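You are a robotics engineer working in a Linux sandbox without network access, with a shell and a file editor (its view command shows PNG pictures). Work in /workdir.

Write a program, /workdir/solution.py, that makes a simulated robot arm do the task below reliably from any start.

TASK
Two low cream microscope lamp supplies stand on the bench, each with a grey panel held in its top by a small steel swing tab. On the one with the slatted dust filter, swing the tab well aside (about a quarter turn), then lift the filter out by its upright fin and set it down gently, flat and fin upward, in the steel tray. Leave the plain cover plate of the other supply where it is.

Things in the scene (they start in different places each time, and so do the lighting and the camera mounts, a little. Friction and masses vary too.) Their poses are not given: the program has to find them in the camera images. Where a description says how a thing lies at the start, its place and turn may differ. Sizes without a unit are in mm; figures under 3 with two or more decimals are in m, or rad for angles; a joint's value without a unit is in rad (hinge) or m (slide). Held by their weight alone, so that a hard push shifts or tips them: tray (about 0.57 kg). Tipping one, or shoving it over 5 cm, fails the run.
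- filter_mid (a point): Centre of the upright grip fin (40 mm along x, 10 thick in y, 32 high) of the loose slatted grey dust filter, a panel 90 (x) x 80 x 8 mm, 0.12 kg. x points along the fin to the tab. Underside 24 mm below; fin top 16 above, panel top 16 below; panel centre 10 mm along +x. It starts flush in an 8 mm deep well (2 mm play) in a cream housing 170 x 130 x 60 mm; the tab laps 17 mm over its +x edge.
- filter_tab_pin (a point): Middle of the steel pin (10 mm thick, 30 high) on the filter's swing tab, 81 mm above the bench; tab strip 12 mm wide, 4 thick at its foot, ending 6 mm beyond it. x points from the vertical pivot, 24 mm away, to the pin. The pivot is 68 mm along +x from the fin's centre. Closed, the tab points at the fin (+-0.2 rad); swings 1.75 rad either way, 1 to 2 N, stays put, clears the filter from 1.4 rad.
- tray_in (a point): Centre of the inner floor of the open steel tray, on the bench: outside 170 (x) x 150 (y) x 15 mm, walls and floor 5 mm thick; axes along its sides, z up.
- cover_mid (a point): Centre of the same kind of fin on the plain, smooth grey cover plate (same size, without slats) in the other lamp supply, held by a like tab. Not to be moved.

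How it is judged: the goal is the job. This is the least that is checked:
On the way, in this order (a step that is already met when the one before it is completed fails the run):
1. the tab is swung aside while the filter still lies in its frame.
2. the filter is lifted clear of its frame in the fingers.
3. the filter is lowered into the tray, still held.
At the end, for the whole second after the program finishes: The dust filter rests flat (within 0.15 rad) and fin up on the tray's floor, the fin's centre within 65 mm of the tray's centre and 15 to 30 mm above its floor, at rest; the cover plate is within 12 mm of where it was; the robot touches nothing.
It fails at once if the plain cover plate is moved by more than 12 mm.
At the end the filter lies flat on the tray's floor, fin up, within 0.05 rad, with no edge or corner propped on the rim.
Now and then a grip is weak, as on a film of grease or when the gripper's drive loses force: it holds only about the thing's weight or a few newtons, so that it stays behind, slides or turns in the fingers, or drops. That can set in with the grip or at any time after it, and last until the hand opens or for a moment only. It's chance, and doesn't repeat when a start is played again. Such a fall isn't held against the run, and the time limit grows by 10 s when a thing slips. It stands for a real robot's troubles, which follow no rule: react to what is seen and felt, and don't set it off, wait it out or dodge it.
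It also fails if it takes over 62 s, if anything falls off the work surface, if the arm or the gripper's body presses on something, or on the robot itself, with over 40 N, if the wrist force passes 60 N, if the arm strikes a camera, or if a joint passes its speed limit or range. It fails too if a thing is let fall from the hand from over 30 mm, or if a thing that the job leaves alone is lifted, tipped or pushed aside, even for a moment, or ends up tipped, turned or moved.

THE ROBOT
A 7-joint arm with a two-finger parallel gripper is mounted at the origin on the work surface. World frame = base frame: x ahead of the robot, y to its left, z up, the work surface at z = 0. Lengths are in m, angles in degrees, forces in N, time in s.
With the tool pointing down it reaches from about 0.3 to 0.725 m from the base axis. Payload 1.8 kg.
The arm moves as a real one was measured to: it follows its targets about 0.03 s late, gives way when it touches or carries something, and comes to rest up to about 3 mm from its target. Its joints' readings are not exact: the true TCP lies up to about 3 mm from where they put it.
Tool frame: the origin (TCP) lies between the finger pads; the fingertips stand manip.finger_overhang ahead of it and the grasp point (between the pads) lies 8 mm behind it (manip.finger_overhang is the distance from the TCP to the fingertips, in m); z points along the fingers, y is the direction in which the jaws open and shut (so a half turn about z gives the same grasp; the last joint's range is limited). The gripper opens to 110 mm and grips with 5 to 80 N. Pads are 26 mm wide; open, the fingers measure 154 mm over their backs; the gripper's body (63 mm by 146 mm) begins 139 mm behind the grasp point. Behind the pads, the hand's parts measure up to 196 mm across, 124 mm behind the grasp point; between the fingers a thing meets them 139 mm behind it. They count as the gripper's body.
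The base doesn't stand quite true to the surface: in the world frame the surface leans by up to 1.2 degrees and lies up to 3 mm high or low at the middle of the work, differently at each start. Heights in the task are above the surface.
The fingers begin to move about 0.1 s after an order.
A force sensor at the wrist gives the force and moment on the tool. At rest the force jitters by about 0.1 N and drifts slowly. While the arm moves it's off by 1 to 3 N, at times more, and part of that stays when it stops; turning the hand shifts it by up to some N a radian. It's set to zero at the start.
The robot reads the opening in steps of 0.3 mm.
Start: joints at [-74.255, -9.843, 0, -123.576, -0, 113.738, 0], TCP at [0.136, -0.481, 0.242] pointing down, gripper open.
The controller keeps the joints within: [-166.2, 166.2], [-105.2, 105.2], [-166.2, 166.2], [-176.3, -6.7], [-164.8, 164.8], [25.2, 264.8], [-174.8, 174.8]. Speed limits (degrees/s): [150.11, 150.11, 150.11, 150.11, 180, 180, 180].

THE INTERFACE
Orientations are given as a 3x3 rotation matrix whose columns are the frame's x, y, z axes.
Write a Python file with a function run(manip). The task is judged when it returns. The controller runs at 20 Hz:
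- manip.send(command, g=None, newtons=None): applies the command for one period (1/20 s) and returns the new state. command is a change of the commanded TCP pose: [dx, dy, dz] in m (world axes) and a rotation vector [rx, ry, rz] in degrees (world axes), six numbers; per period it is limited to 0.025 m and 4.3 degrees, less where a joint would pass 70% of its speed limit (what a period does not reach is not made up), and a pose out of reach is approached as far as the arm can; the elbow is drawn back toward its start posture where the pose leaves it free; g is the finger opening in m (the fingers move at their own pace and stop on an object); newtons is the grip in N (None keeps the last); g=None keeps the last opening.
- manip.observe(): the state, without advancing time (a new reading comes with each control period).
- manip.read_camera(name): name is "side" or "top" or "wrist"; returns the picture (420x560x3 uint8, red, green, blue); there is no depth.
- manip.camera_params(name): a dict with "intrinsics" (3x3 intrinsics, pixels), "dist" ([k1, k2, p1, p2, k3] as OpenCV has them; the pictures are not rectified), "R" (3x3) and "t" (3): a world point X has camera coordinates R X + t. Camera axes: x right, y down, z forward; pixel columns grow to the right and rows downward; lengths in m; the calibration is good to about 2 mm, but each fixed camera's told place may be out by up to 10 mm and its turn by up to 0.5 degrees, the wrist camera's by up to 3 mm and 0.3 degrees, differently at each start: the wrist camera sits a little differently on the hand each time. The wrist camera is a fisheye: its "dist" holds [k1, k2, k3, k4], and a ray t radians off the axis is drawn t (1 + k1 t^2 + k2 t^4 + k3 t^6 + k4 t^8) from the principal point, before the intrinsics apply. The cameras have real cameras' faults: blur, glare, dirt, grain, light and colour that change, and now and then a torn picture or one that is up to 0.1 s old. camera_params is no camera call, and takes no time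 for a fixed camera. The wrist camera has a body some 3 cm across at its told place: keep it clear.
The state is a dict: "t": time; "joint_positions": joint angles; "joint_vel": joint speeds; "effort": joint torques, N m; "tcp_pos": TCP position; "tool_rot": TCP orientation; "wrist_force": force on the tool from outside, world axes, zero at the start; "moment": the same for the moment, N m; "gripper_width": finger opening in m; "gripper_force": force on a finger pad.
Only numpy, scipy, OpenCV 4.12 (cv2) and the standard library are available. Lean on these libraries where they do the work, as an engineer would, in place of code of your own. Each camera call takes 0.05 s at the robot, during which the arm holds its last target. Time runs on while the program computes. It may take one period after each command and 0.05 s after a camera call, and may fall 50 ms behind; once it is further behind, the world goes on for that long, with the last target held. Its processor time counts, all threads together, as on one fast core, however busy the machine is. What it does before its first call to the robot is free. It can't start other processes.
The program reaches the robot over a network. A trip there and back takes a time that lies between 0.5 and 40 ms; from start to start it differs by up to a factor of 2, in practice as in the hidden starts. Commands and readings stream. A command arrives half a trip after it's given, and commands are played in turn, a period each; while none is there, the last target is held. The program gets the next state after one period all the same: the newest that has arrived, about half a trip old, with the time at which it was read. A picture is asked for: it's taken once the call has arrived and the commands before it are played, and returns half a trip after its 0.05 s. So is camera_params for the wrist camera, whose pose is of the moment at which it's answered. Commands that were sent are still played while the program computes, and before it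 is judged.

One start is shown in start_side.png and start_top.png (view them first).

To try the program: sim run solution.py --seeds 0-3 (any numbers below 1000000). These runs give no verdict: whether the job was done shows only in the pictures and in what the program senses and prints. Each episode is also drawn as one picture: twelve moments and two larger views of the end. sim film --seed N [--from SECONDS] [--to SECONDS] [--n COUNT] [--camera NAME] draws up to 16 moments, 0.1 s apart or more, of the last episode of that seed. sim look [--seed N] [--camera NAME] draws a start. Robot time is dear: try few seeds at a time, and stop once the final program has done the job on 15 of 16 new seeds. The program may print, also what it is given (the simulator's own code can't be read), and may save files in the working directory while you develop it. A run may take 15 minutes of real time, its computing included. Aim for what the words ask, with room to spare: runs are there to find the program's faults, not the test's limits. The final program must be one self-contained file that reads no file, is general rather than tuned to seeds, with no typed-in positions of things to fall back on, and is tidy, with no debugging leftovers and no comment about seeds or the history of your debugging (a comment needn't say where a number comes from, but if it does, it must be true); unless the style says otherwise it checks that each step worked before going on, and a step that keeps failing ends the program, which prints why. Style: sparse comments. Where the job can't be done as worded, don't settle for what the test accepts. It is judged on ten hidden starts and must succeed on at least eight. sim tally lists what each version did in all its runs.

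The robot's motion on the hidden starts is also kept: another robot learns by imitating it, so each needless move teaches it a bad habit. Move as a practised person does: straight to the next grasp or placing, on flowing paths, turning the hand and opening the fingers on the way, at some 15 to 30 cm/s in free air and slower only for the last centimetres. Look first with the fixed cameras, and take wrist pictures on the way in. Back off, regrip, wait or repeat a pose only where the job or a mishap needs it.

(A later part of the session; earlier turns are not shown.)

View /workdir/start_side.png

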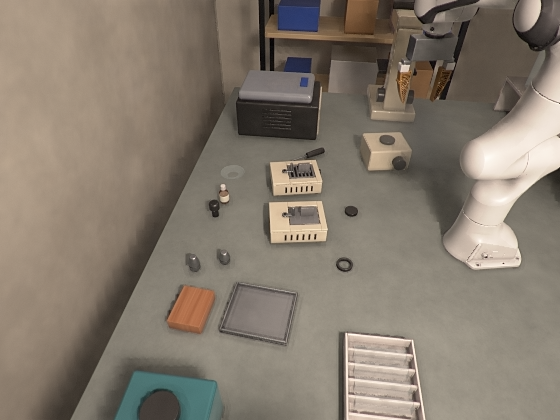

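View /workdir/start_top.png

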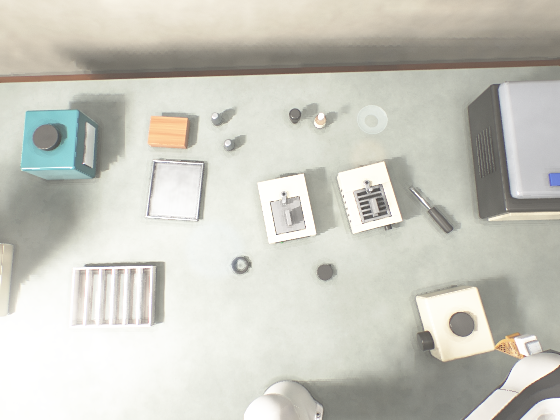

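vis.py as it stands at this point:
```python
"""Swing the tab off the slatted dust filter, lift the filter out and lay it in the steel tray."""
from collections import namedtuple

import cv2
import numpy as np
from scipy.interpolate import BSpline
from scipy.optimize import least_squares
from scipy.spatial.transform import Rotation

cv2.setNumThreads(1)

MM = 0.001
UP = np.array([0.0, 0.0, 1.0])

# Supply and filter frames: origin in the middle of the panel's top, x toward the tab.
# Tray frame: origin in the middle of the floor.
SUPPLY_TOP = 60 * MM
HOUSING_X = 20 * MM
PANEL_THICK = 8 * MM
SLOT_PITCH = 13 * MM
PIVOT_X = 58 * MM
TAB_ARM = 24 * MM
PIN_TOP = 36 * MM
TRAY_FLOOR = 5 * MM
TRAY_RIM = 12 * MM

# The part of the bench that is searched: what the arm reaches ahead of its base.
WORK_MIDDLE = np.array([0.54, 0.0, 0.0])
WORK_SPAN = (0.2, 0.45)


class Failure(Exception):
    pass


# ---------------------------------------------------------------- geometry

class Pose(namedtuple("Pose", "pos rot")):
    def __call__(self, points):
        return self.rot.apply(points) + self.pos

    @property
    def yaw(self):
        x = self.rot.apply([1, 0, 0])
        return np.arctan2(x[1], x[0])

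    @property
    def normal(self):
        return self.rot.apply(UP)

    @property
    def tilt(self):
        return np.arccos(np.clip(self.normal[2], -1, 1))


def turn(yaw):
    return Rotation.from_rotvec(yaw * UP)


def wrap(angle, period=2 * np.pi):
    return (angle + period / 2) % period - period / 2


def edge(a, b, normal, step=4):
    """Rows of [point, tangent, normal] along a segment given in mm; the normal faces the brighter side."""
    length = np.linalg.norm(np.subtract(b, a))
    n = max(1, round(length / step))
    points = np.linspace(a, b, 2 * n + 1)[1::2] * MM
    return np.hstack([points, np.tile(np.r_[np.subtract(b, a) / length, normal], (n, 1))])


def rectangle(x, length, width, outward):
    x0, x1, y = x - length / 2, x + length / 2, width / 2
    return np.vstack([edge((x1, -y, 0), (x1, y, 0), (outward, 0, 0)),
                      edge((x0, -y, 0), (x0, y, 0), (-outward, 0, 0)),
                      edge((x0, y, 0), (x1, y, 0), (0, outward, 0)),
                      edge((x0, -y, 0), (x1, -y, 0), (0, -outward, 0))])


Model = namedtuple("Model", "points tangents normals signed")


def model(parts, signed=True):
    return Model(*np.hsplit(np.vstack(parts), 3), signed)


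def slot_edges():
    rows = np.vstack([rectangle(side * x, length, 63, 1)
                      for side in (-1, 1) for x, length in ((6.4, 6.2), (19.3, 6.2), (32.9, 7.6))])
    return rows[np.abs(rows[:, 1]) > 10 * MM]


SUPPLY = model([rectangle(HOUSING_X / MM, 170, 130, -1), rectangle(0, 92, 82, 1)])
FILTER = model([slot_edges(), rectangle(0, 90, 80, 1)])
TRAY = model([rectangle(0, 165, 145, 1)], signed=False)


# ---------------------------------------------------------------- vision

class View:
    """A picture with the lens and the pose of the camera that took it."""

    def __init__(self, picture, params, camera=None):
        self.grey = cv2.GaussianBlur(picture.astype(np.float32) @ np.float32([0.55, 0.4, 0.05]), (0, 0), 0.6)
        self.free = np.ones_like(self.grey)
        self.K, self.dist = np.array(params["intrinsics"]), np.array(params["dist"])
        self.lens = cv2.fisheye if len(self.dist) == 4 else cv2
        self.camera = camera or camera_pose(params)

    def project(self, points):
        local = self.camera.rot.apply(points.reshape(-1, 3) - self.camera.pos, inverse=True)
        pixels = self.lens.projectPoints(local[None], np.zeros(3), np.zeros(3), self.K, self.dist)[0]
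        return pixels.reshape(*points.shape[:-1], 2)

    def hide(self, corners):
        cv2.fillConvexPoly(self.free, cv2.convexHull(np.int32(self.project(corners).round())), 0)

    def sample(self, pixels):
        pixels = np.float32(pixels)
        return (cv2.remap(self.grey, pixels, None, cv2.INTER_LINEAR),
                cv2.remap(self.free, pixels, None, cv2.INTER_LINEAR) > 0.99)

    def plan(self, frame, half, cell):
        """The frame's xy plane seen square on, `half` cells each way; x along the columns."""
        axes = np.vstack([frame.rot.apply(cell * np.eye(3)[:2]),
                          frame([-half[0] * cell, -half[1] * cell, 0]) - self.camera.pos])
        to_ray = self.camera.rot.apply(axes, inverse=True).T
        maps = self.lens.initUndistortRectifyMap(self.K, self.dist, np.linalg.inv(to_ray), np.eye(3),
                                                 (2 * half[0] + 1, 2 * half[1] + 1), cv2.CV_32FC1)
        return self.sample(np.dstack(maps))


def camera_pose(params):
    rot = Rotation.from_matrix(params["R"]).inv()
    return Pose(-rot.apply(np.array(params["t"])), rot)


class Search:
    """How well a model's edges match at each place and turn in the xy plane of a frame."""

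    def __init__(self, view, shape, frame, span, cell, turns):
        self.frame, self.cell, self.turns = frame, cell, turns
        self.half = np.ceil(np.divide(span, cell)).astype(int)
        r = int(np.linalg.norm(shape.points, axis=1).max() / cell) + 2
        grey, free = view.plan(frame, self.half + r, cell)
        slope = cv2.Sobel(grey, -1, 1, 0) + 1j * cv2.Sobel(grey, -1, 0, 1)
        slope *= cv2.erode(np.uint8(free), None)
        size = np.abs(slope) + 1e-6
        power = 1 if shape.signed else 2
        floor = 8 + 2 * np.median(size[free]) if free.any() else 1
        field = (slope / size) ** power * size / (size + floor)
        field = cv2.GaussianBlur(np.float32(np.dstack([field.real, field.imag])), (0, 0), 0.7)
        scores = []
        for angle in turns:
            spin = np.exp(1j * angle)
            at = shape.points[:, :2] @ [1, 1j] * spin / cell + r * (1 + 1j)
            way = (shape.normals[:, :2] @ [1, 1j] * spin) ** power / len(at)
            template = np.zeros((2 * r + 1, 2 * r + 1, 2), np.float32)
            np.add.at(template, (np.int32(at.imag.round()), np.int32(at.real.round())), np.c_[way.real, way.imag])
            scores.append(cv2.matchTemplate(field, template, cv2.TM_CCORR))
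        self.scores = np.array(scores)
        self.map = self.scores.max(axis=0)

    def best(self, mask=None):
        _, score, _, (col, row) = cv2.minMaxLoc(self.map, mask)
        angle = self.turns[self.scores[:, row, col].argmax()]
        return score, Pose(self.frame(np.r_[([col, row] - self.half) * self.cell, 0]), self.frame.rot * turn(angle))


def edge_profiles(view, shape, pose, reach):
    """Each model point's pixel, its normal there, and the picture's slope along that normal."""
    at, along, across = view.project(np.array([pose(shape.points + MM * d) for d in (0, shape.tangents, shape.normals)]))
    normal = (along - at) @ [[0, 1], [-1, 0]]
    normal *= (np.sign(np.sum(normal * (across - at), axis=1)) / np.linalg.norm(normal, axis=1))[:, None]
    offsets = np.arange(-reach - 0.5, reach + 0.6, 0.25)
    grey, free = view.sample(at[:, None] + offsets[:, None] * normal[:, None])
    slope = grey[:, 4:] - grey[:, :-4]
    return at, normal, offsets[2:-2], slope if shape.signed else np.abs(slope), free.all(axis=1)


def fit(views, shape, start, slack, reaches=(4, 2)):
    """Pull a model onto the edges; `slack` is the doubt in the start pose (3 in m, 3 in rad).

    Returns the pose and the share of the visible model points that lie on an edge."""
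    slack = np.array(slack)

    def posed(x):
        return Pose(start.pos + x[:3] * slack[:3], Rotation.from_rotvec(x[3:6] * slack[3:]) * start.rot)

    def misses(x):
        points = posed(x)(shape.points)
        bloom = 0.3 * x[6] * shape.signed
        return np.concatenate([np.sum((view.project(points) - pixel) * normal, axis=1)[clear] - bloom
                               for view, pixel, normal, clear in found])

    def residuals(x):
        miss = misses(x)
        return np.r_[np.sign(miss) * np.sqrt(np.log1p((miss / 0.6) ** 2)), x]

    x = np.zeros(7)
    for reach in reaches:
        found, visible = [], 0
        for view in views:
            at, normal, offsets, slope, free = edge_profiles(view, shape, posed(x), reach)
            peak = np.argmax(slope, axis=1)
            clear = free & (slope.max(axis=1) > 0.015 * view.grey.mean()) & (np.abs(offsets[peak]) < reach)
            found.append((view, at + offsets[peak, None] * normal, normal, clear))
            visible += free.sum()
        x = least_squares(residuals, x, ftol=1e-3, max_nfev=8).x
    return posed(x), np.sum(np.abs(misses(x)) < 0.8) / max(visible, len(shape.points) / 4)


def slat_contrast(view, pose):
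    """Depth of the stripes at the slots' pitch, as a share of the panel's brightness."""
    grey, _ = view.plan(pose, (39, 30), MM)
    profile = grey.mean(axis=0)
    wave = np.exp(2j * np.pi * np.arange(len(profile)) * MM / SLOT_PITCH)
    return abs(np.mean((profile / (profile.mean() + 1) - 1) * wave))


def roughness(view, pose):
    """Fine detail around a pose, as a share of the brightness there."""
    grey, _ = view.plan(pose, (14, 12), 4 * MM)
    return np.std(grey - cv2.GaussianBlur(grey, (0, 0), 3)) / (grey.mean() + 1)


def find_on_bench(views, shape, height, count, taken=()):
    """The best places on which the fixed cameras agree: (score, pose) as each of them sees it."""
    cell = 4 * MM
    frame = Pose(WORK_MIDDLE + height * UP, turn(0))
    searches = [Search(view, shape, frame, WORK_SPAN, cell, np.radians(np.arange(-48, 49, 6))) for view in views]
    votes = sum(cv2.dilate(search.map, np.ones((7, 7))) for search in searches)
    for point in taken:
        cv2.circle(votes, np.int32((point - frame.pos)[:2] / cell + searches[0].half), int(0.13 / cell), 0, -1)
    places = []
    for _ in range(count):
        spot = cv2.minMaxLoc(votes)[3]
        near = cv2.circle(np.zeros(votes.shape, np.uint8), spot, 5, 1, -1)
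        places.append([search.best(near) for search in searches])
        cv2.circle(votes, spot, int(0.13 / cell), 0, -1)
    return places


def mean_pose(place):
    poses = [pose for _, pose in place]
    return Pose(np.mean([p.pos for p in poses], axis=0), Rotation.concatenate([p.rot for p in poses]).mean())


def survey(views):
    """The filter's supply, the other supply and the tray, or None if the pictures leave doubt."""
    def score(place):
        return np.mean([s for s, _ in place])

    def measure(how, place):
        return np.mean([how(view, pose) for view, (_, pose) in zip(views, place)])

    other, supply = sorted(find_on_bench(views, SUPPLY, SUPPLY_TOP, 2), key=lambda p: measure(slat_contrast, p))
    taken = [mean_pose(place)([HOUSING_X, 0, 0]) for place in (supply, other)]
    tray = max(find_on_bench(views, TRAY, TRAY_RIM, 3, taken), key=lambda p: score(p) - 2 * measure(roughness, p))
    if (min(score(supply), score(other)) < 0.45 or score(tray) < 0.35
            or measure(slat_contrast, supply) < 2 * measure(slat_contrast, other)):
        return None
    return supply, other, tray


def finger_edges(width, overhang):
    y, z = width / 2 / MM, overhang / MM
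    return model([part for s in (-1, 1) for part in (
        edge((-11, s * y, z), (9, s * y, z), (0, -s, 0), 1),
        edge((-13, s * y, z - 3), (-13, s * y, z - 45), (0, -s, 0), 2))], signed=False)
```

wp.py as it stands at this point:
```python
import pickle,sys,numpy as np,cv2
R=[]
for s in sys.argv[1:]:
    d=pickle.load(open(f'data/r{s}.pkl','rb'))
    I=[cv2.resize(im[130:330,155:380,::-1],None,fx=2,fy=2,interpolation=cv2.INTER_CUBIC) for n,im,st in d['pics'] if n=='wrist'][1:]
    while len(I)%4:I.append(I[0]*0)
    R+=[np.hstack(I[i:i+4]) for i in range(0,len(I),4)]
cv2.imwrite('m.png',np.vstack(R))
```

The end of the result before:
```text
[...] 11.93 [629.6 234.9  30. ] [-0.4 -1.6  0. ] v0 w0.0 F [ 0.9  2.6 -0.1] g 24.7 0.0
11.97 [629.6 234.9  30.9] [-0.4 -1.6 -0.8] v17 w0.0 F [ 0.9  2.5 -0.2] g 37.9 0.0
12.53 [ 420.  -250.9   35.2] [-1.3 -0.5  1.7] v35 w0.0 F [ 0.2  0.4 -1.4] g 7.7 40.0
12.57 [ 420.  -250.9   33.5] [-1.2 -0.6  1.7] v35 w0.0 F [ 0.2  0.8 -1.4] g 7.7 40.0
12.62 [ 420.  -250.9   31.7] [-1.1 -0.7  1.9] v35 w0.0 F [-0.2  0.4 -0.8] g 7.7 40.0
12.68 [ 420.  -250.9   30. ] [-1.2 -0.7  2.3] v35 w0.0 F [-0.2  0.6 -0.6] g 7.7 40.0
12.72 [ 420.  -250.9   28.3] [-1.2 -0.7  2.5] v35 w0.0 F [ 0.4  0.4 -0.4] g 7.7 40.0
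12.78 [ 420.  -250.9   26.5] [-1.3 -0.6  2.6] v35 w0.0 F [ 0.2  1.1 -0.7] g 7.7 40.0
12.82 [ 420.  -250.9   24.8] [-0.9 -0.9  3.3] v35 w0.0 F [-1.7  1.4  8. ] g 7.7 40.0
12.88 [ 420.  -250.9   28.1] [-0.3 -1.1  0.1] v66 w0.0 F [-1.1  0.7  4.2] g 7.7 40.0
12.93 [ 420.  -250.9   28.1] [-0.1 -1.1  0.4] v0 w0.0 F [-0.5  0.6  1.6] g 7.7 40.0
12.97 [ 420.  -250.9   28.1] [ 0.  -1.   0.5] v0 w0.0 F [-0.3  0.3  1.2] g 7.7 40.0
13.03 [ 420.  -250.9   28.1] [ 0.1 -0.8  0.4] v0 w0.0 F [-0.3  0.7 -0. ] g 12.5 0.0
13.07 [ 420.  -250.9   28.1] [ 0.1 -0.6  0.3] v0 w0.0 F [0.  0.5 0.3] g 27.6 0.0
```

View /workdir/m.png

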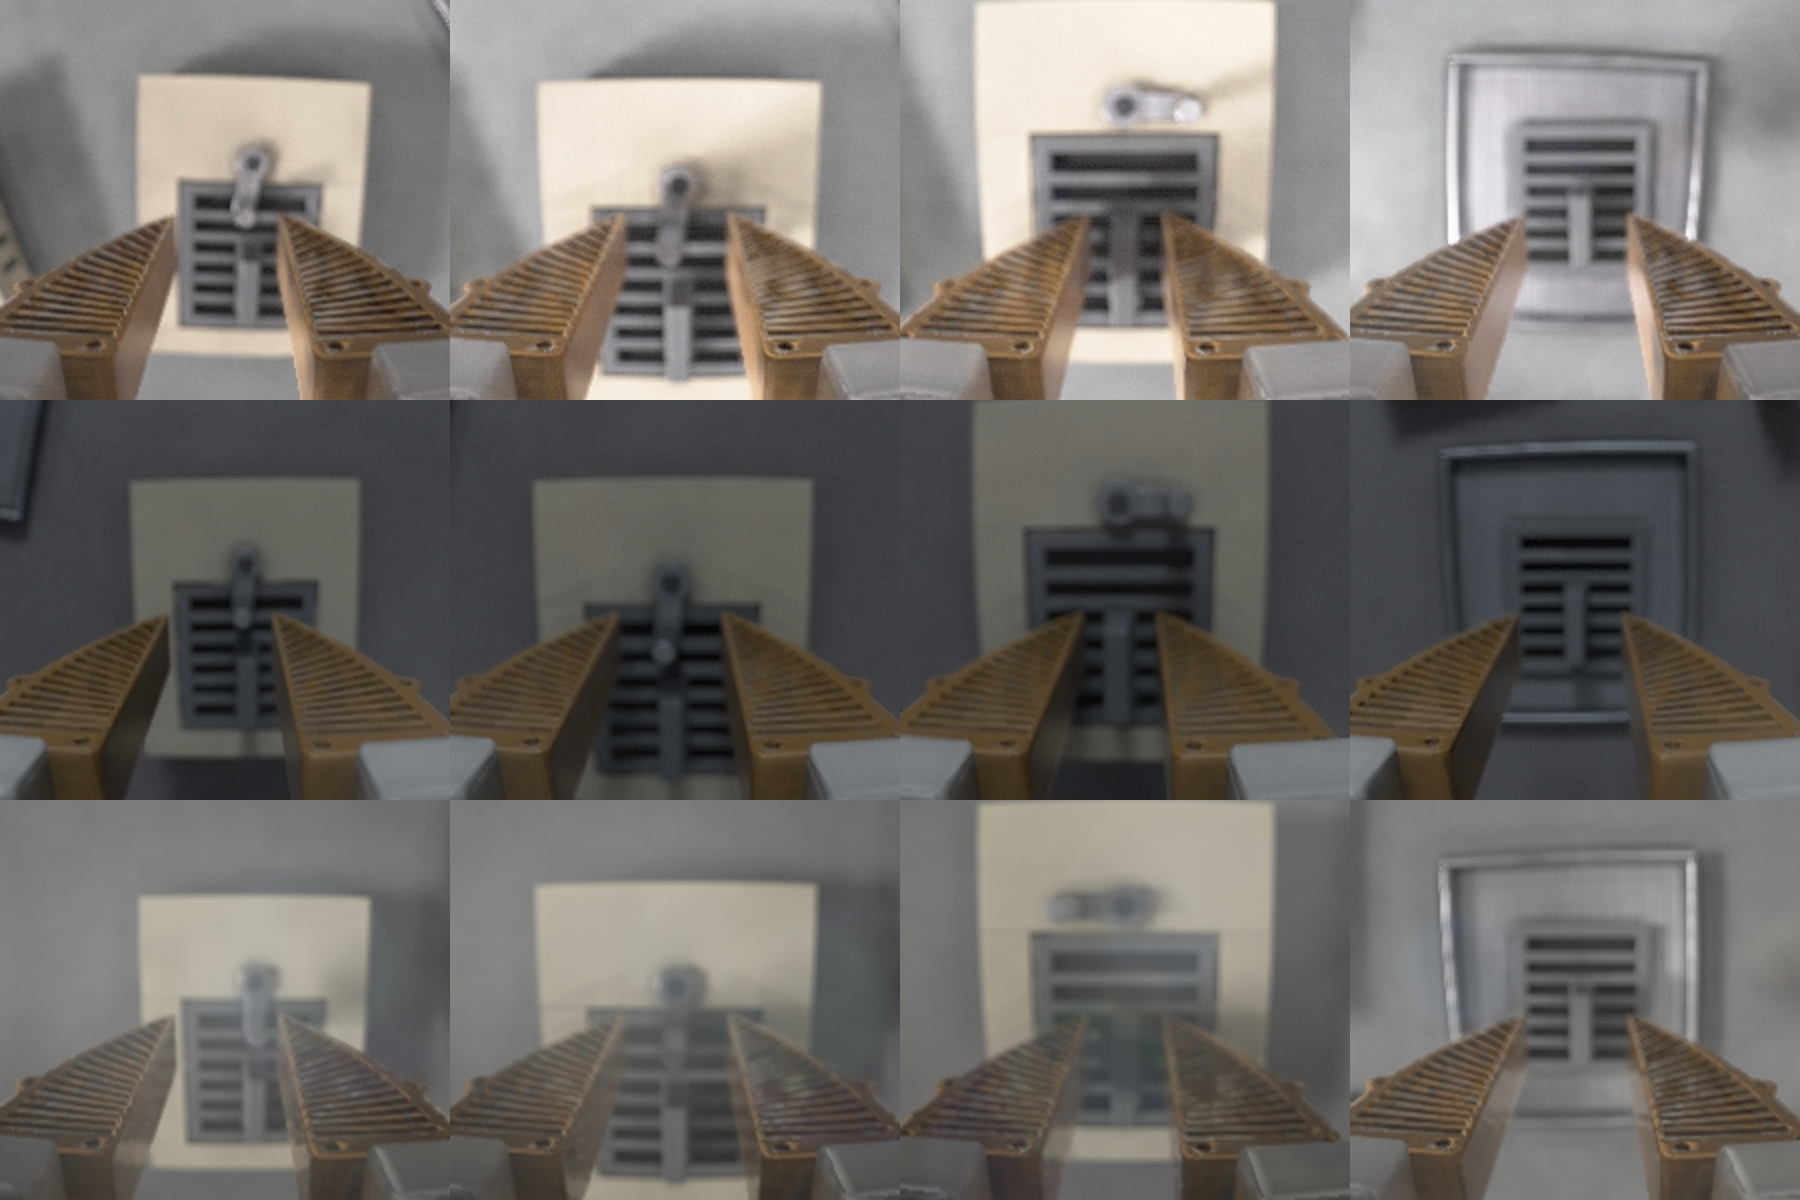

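```bash
cd /workdir; python3 - <<'E'
s=open('vis.py').read()
s=s.replace('''TRAY = model([rectangle(0, 165, 145, 1)], signed=False)
''','''TRAY = model([rectangle(0, 165, 145, 1)], signed=False)
TAB = model([edge((-11, 6 * side, 4), (-29, 6 * side, 4), (0, side, 0), 1.5) for side in (-1, 1)])
''')
s=s.replace('def finger_edges','''def tab_angle(view, supply):
    """The tab's turn from closed, by the two long edges of its strip."""
    def strength(angle):
        slope = edge_profiles(view, TAB, Pose(supply([PIVOT_X, 0, 0]), supply.rot * turn(angle)), 1)[3]
        return sum(np.sqrt(np.abs(np.median(side, axis=0)).max()) for side in np.split(slope, 2))

    return max(np.arange(-1.8, 1.81, 0.04), key=strength)


def find_filter(view, frames, span, turns):
    """The best fit of the filter near any of the given planes, and the share of its edges seen."""
    found = sorted((Search(view, FILTER, frame, (span, span), 2 * MM, turns).best() for frame in frames),
                   key=lambda match: -match[0])
    return max((fit([view], FILTER, pose, LOOSE, (3, 2, 2)) for _, pose in found[:4]), key=lambda match: match[1])


def finger_edges''')
s=s.replace('''WORK_SPAN = (0.2, 0.45)
''','''WORK_SPAN = (0.2, 0.45)

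# Doubt in a rough pose (3 in m, 3 in rad): of a thing that stands level, and of one that may not.
LEVEL = [5 * MM, 5 * MM, 8 * MM, 0.01, 0.01, 0.05]
LOOSE = [10 * MM, 10 * MM, 20 * MM, 0.15, 0.15, 0.1]
''')
open('vis.py','w').write(s)
E
cat > t3.py <<'E'
from vis import *
import pickle,sys,time
np.set_printoptions(precision=1,suppress=True,linewidth=170)
def load(s):
    d=pickle.load(open(f'data/r{s}.pkl','rb'));V=[]
    for t,g,f,K,D,p,R in d['views']:
        v=View.__new__(View);v.grey,v.free,v.K,v.dist,v.lens,v.camera=g,f,K,D,cv2.fisheye,Pose(p,Rotation.from_matrix(R));V.append(v)
    return d,V,Pose(d['supply'][0],turn(d['supply'][1])),Pose(d['tray'][0],turn(d['tray'][1]))
if __name__=='__main__':
  for s in sys.argv[1:]:
    d,V,S,T=load(s);t=time.process_time()
    A=['%.2f'%tab_angle(v,fit([v],SUPPLY,S,LEVEL)[0]) for v in V[:3]];t=(time.process_time()-t)/3
    f,sh=find_filter(V[-1],[Pose(T.pos+.008*UP,T.rot)],.04,np.radians([-6,0,6]))
    z=min(st['tcp_pos'][2] for *_,st in d['log'])-.018
    sc,tr=Search(V[-1],TRAY,Pose(np.r_[T.pos[:2],z],T.rot),(.03,.03),.002,np.radians([-6,-3,0,3,6])).best()
    print(s,A,'%.3f'%t,'filter %.2f'%sh,(f.pos-np.r_[T.pos[:2],z])*1e3,(f.rot*T.rot.inv()).as_rotvec(degrees=True),'tray %.2f'%sc,(tr.pos-T.pos)[:2]*1e3)
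E
python3 t3.py 0 1 2
```

```text
0 ['-0.16', '-0.08', '1.40'] 0.024 filter 0.50 [12.3 -1.9  8.3] [ 6.5 -8.9 -1.9] tray 0.46 [ 1.5 -2.4]
1 ['-0.04', '-0.12', '1.48'] 0.028 filter 0.52 [14.3 -2.  16.3] [ -0.2 -10.6   0.1] tray 0.40 [0. 8.]
2 ['0.00', '1.36', '-1.60'] 0.023 filter 0.59 [ 1.8 -3.2 17.8] [-3.1 -9.6  0.7] tray 0.44 [4.3 1.1]
```

```bash
cd /workdir; cat > t4.py <<'E'
from t3 import *
def over(v,shape,p,c=None,k=6,h=50):
    u=v.project(p(shape.points));c=np.int32(u.mean(0)) if c is None else c
    g=cv2.getRectSubPix(v.grey,(2*h,2*h),(c[0]-.5,c[1]-.5));g=cv2.normalize(g,None,0,255,cv2.NORM_MINMAX).astype('u1')
    im=cv2.cvtColor(cv2.resize(g,None,fx=k,fy=k,interpolation=cv2.INTER_CUBIC),cv2.COLOR_GRAY2BGR)
    for q in (u-c+h+.5)*k-.5: cv2.circle(im,np.int32(q.round()),2,(0,0,255),-1)
    return im
if __name__=='__main__':
  A=[];B=[]
  for s in sys.argv[1:]:
    d,V,S,T=load(s)
    f,sh=find_filter(V[-1],[Pose(T.pos+.008*UP,T.rot)],.04,np.radians([-6,0,6]))
    A.append(over(V[-1],FILTER,f));B.append(over(V[2],FILTER,fit([V[2]],SUPPLY,S,LEVEL)[0],k=5,h=60))
  cv2.imwrite('m.png',np.vstack([np.hstack(A),np.hstack(B)]))
E
python3 t4.py 0 1 2
```

View /workdir/m.png

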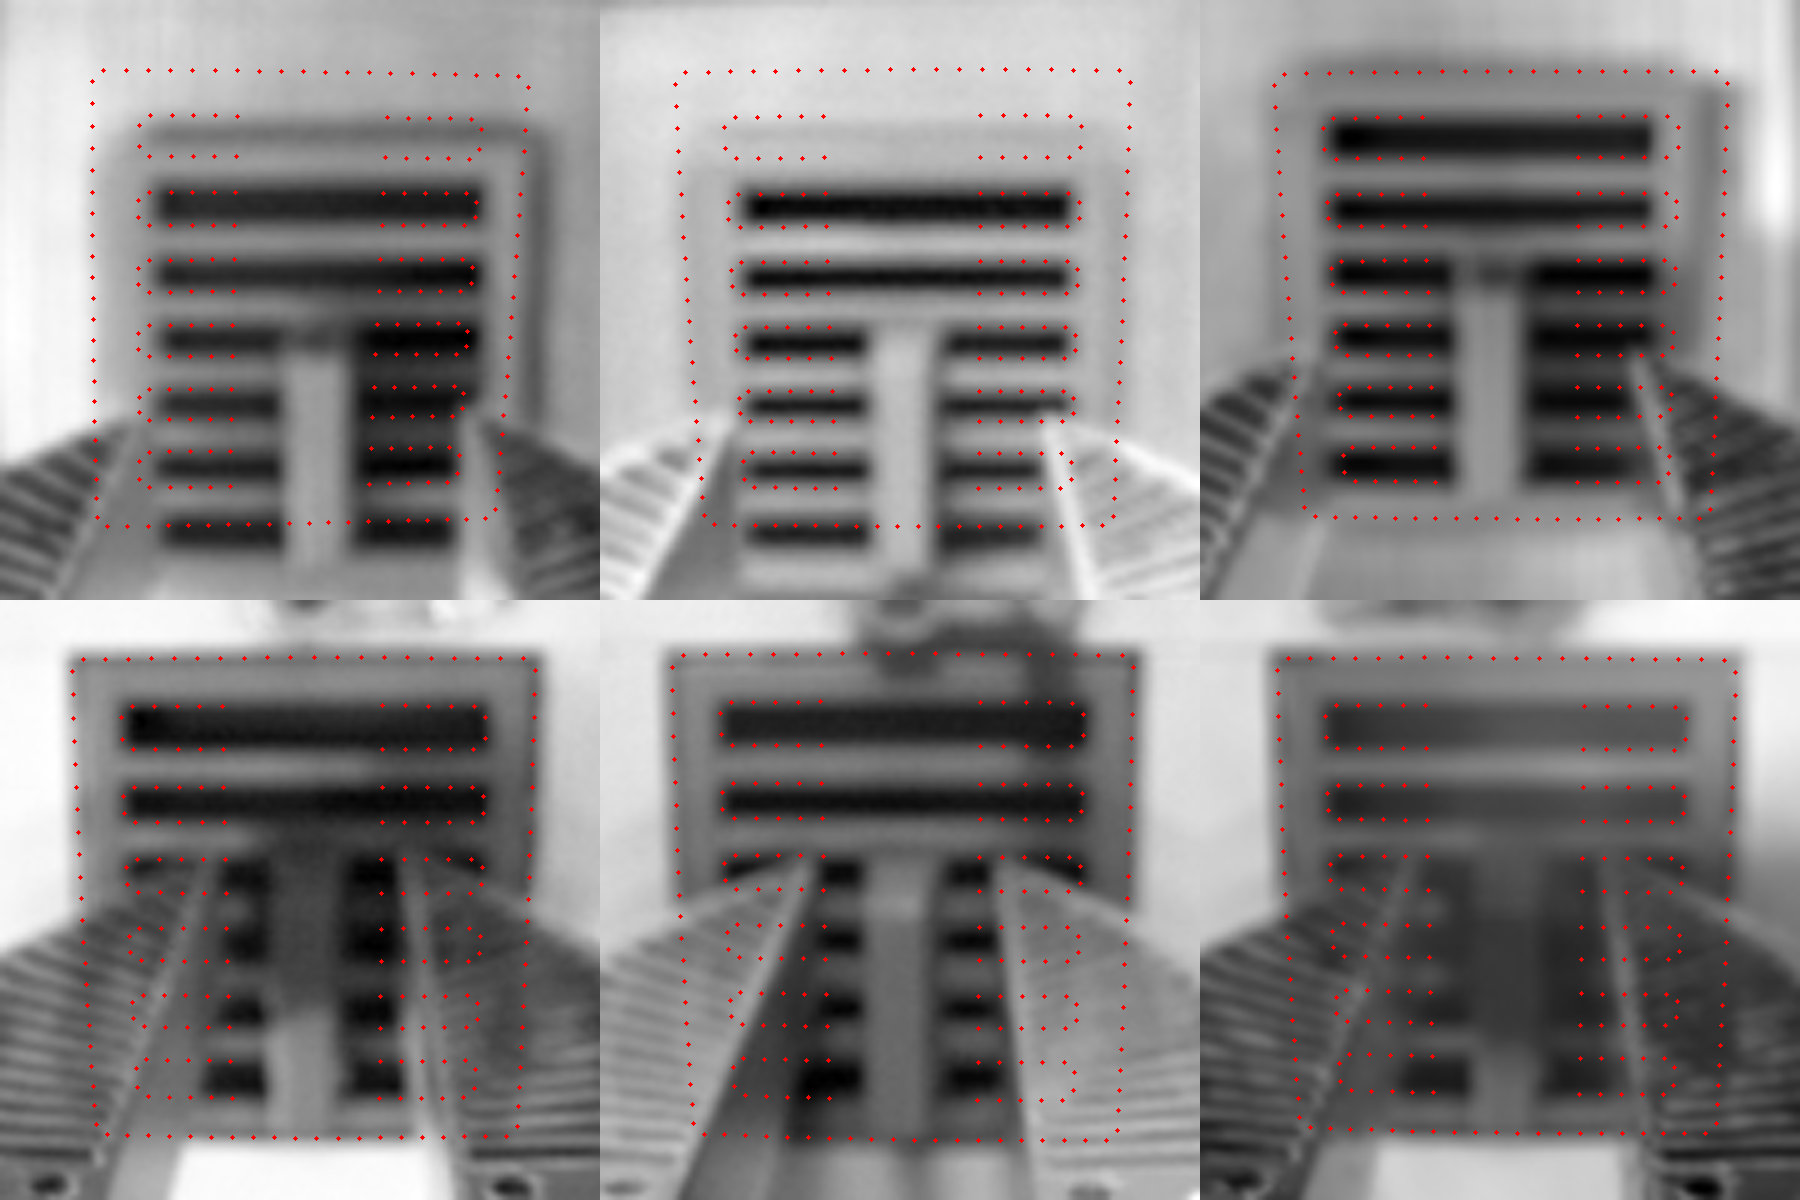

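```bash
cd /workdir; python3 - <<'E'
s=open('vis.py').read()
a=s.index('def slot_edges');b=s.index('SUPPLY = model')
s=s[:a]+s[b:]
s=s.replace("FILTER = model([slot_edges(), rectangle(0, 90, 80, 1)])\n","")
s=s.replace("import least_squares","import approx_fprime, least_squares")
s=s.replace("return sum(np.sqrt(np.abs(np.median(side, axis=0)).max()) for side","return min(np.abs(np.median(side, axis=0)).max() for side")
a=s.index('def find_filter');b=s.index('def finger_edges')
s=s[:a]+'''def filter_look(view, pose, cell):
    """The filter's top as View.plan would show it: dark slots, partly hidden by their walls and the fin."""
    def within(value, half):
        return np.clip((half - np.abs(value)) * MM / cell + 0.5, 0, 1)

    def slots(x, y):
        return within(y, 31.5) * sum(within(np.abs(x) - middle, half) for middle, half in SLOTS)

    half = np.int32(np.array([43, 38]) * MM / cell)
    x, y = np.meshgrid(*(np.arange(-n, n + 1) * cell / MM for n in half), sparse=True)
    eye = pose.rot.apply(view.camera.pos - pose.pos, inverse=True) / MM
    dx, dy = (eye[0] - x) / eye[2], (eye[1] - y) / eye[2]
    dark = np.minimum(slots(x, y), slots(x - SLOT_DEPTH * dx, y - SLOT_DEPTH * dy))
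    fin = np.max([within(x + z * dx + 10, 20) * within(y + z * dy, 5.5) for z in (0, 8, 16, 24, 32)], axis=0)
    return cv2.GaussianBlur(np.float32(1 - dark * (1 - fin)), (0, 0), 1.4 * MM / cell), half


def spot_filter(view, frame, span, turns):
    """The best rough match of the filter in a frame's xy plane, as (correlation, pose)."""
    cell, matches = 2.5 * MM, []
    n = int(span / cell)
    grey, free = view.plan(frame, (n + 24, n + 24), cell)
    grey[~free] = grey.mean()
    for angle in turns:
        turned = Pose(frame.pos, frame.rot * turn(angle))
        look, half = filter_look(view, turned, cell)
        spin = cv2.getRotationMatrix2D((n + 24, n + 24), np.degrees(angle), 1)
        plan = cv2.warpAffine(grey, spin, grey.shape, borderMode=cv2.BORDER_REPLICATE)
        _, score, _, corner = cv2.minMaxLoc(cv2.matchTemplate(
            *(image - cv2.blur(image, (7, 7)) for image in (plan, look)), cv2.TM_CCOEFF_NORMED))
        matches.append((score, Pose(turned(np.r_[(corner + half - n - 24) * cell, 0]), turned.rot)))
    return max(matches, key=lambda match: match[0])


def fit_filter(views, start):
    """Refine the filter's full pose by its look; returns (correlation, pose)."""
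    cell = 1.5 * MM

    def misses(x):
        parts = []
        for view, half, seen, basis in looks:
            grey = np.log(view.plan(nudge(start, x * LOOSE), half, cell)[0][seen] + 0.3 * view.grey.mean())
            grey = grey - basis[:, :3] @ (grey @ basis[:, :3])
            parts.append(grey / (np.linalg.norm(grey) + 1e-9) - basis[:, 3])
        return np.concatenate(parts)

    def residuals(x):
        return np.r_[20 * misses(x), x]

    x = np.zeros(6)
    for _ in range(2):
        looks = []
        for view in views:
            look, half = filter_look(view, nudge(start, x * LOOSE), cell)
            seen = cv2.erode(np.uint8(view.plan(nudge(start, x * LOOSE), half, cell)[1]), None) > 0
            if seen.mean() > 0.4:
                basis, scale = np.linalg.qr(np.column_stack([seen[seen], *np.nonzero(seen), look[seen]]))
                looks.append((view, half, seen, basis * np.sign(np.diag(scale))))
        if not looks:
            return 0.0, start
        x = least_squares(residuals, x, lambda x: approx_fprime(x, residuals, 0.03), ftol=3e-3, max_nfev=7).x
    return 1 - np.sum(misses(x) ** 2) / (2 * len(looks)), nudge(start, x * LOOSE)


def find_filter(view, frames, span):
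    """The best fit of the filter, turned any way, near any of the given planes."""
    rough = sorted((spot_filter(view, frame, span, np.radians(np.arange(0, 180, 7.5))) for frame in frames),
                   key=lambda match: -match[0])
    return max((fit_filter([view], Pose(pose.pos, pose.rot * turn(flip))) for _, pose in rough[:2]
                for flip in (0, np.pi)), key=lambda match: match[0])


'''+s[b:]
s=s.replace("SLOT_PITCH = 13 * MM\n","SLOT_PITCH = 13 * MM\nSLOTS, SLOT_DEPTH = ((6.4, 3.3), (19.3, 3.3), (32.9, 3.9)), 4  # (middle, half width) and depth, in mm\n")
s=s.replace('''def wrap(''','''def nudge(pose, change):
    return Pose(pose.pos + change[:3], Rotation.from_rotvec(change[3:]) * pose.rot)


def wrap(''')
s=s.replace('''    slack = np.array(slack)

    def posed(x):
        return Pose(start.pos + x[:3] * slack[:3], Rotation.from_rotvec(x[3:6] * slack[3:]) * start.rot)
''','''    def posed(x):
        return nudge(start, x[:6] * slack)
''')
s=s.replace("        self.free = np.ones_like(self.grey)\n","        self.brightness = self.grey.mean()\n        self.free = np.ones_like(self.grey)\n").replace("view.grey.mean()","view.brightness")
open('vis.py','w').write(s)
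t=open('t3.py').read()
t=t.replace(";V.append(v)",";v.brightness=g.mean();V.append(v)").replace("f,sh=find_filter(V[-1],[Pose(T.pos+.008*UP,T.rot)],.04,np.radians([-6,0,6]))","t=time.process_time();sh,f=find_filter(V[-1],[Pose(T.pos+.008*UP,T.rot)],.06);t=time.process_time()-t\n    for v in V[:3]:\n        q,g=find_filter(v,[Pose(S.pos+[.03,.02,z],T.rot) for z in(-.05,-.02,.01)],.12);print('   %.2f'%q,(g.pos-S.pos)*1e3,(g.rot*S.rot.inv()).as_rotvec(degrees=True))")
open('t3.py','w').write(t)
E
OMP_NUM_THREADS=1 python3 t3.py 0 1 2
```

```text
   0.80 [0.9 0.2 5.4] [-4.1  0.1  1.7]
   0.78 [-12.    2.2   4.8] [   1.8   -1.7 -179.1]
   0.41 [ 49.5   1.  -20.8] [  -3.1    3.1 -179.9]
0 ['-0.12', '-0.60', '1.40'] 0.113 filter 0.73 [11.1 -3.8  4.4] [-0.3 -2.2  0.4] tray 0.46 [ 1.5 -2.4]
   0.83 [ 4.2  0.4 14.7] [-3.6 -5.8  1.7]
   0.76 [ 5.3  0.6 14. ] [-0.5 -5.1  1.5]
   0.43 [52.  17.6 33.6] [  36.3  -14.9 -169.5]
1 ['-0.04', '-0.12', '1.40'] 0.082 filter 0.96 [-0.6 -1.7  6.5] [ 0.6 -3.  -0.2] tray 0.40 [0. 8.]
   0.46 [-21.7   6.2 -20.8] [ 0.4  0.2 -0.1]
   0.69 [-11.8   2.3   4.6] [-0.  -0.7  0.5]
   0.18 [ 53.4 -41.6  19.5] [-20.4   1.7  91.8]
2 ['-0.04', '1.16', '-1.56'] 0.101 filter 0.91 [-1.5  0.3  1.4] [-0.2  0.3  0.3] tray 0.44 [4.3 1.1]
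```

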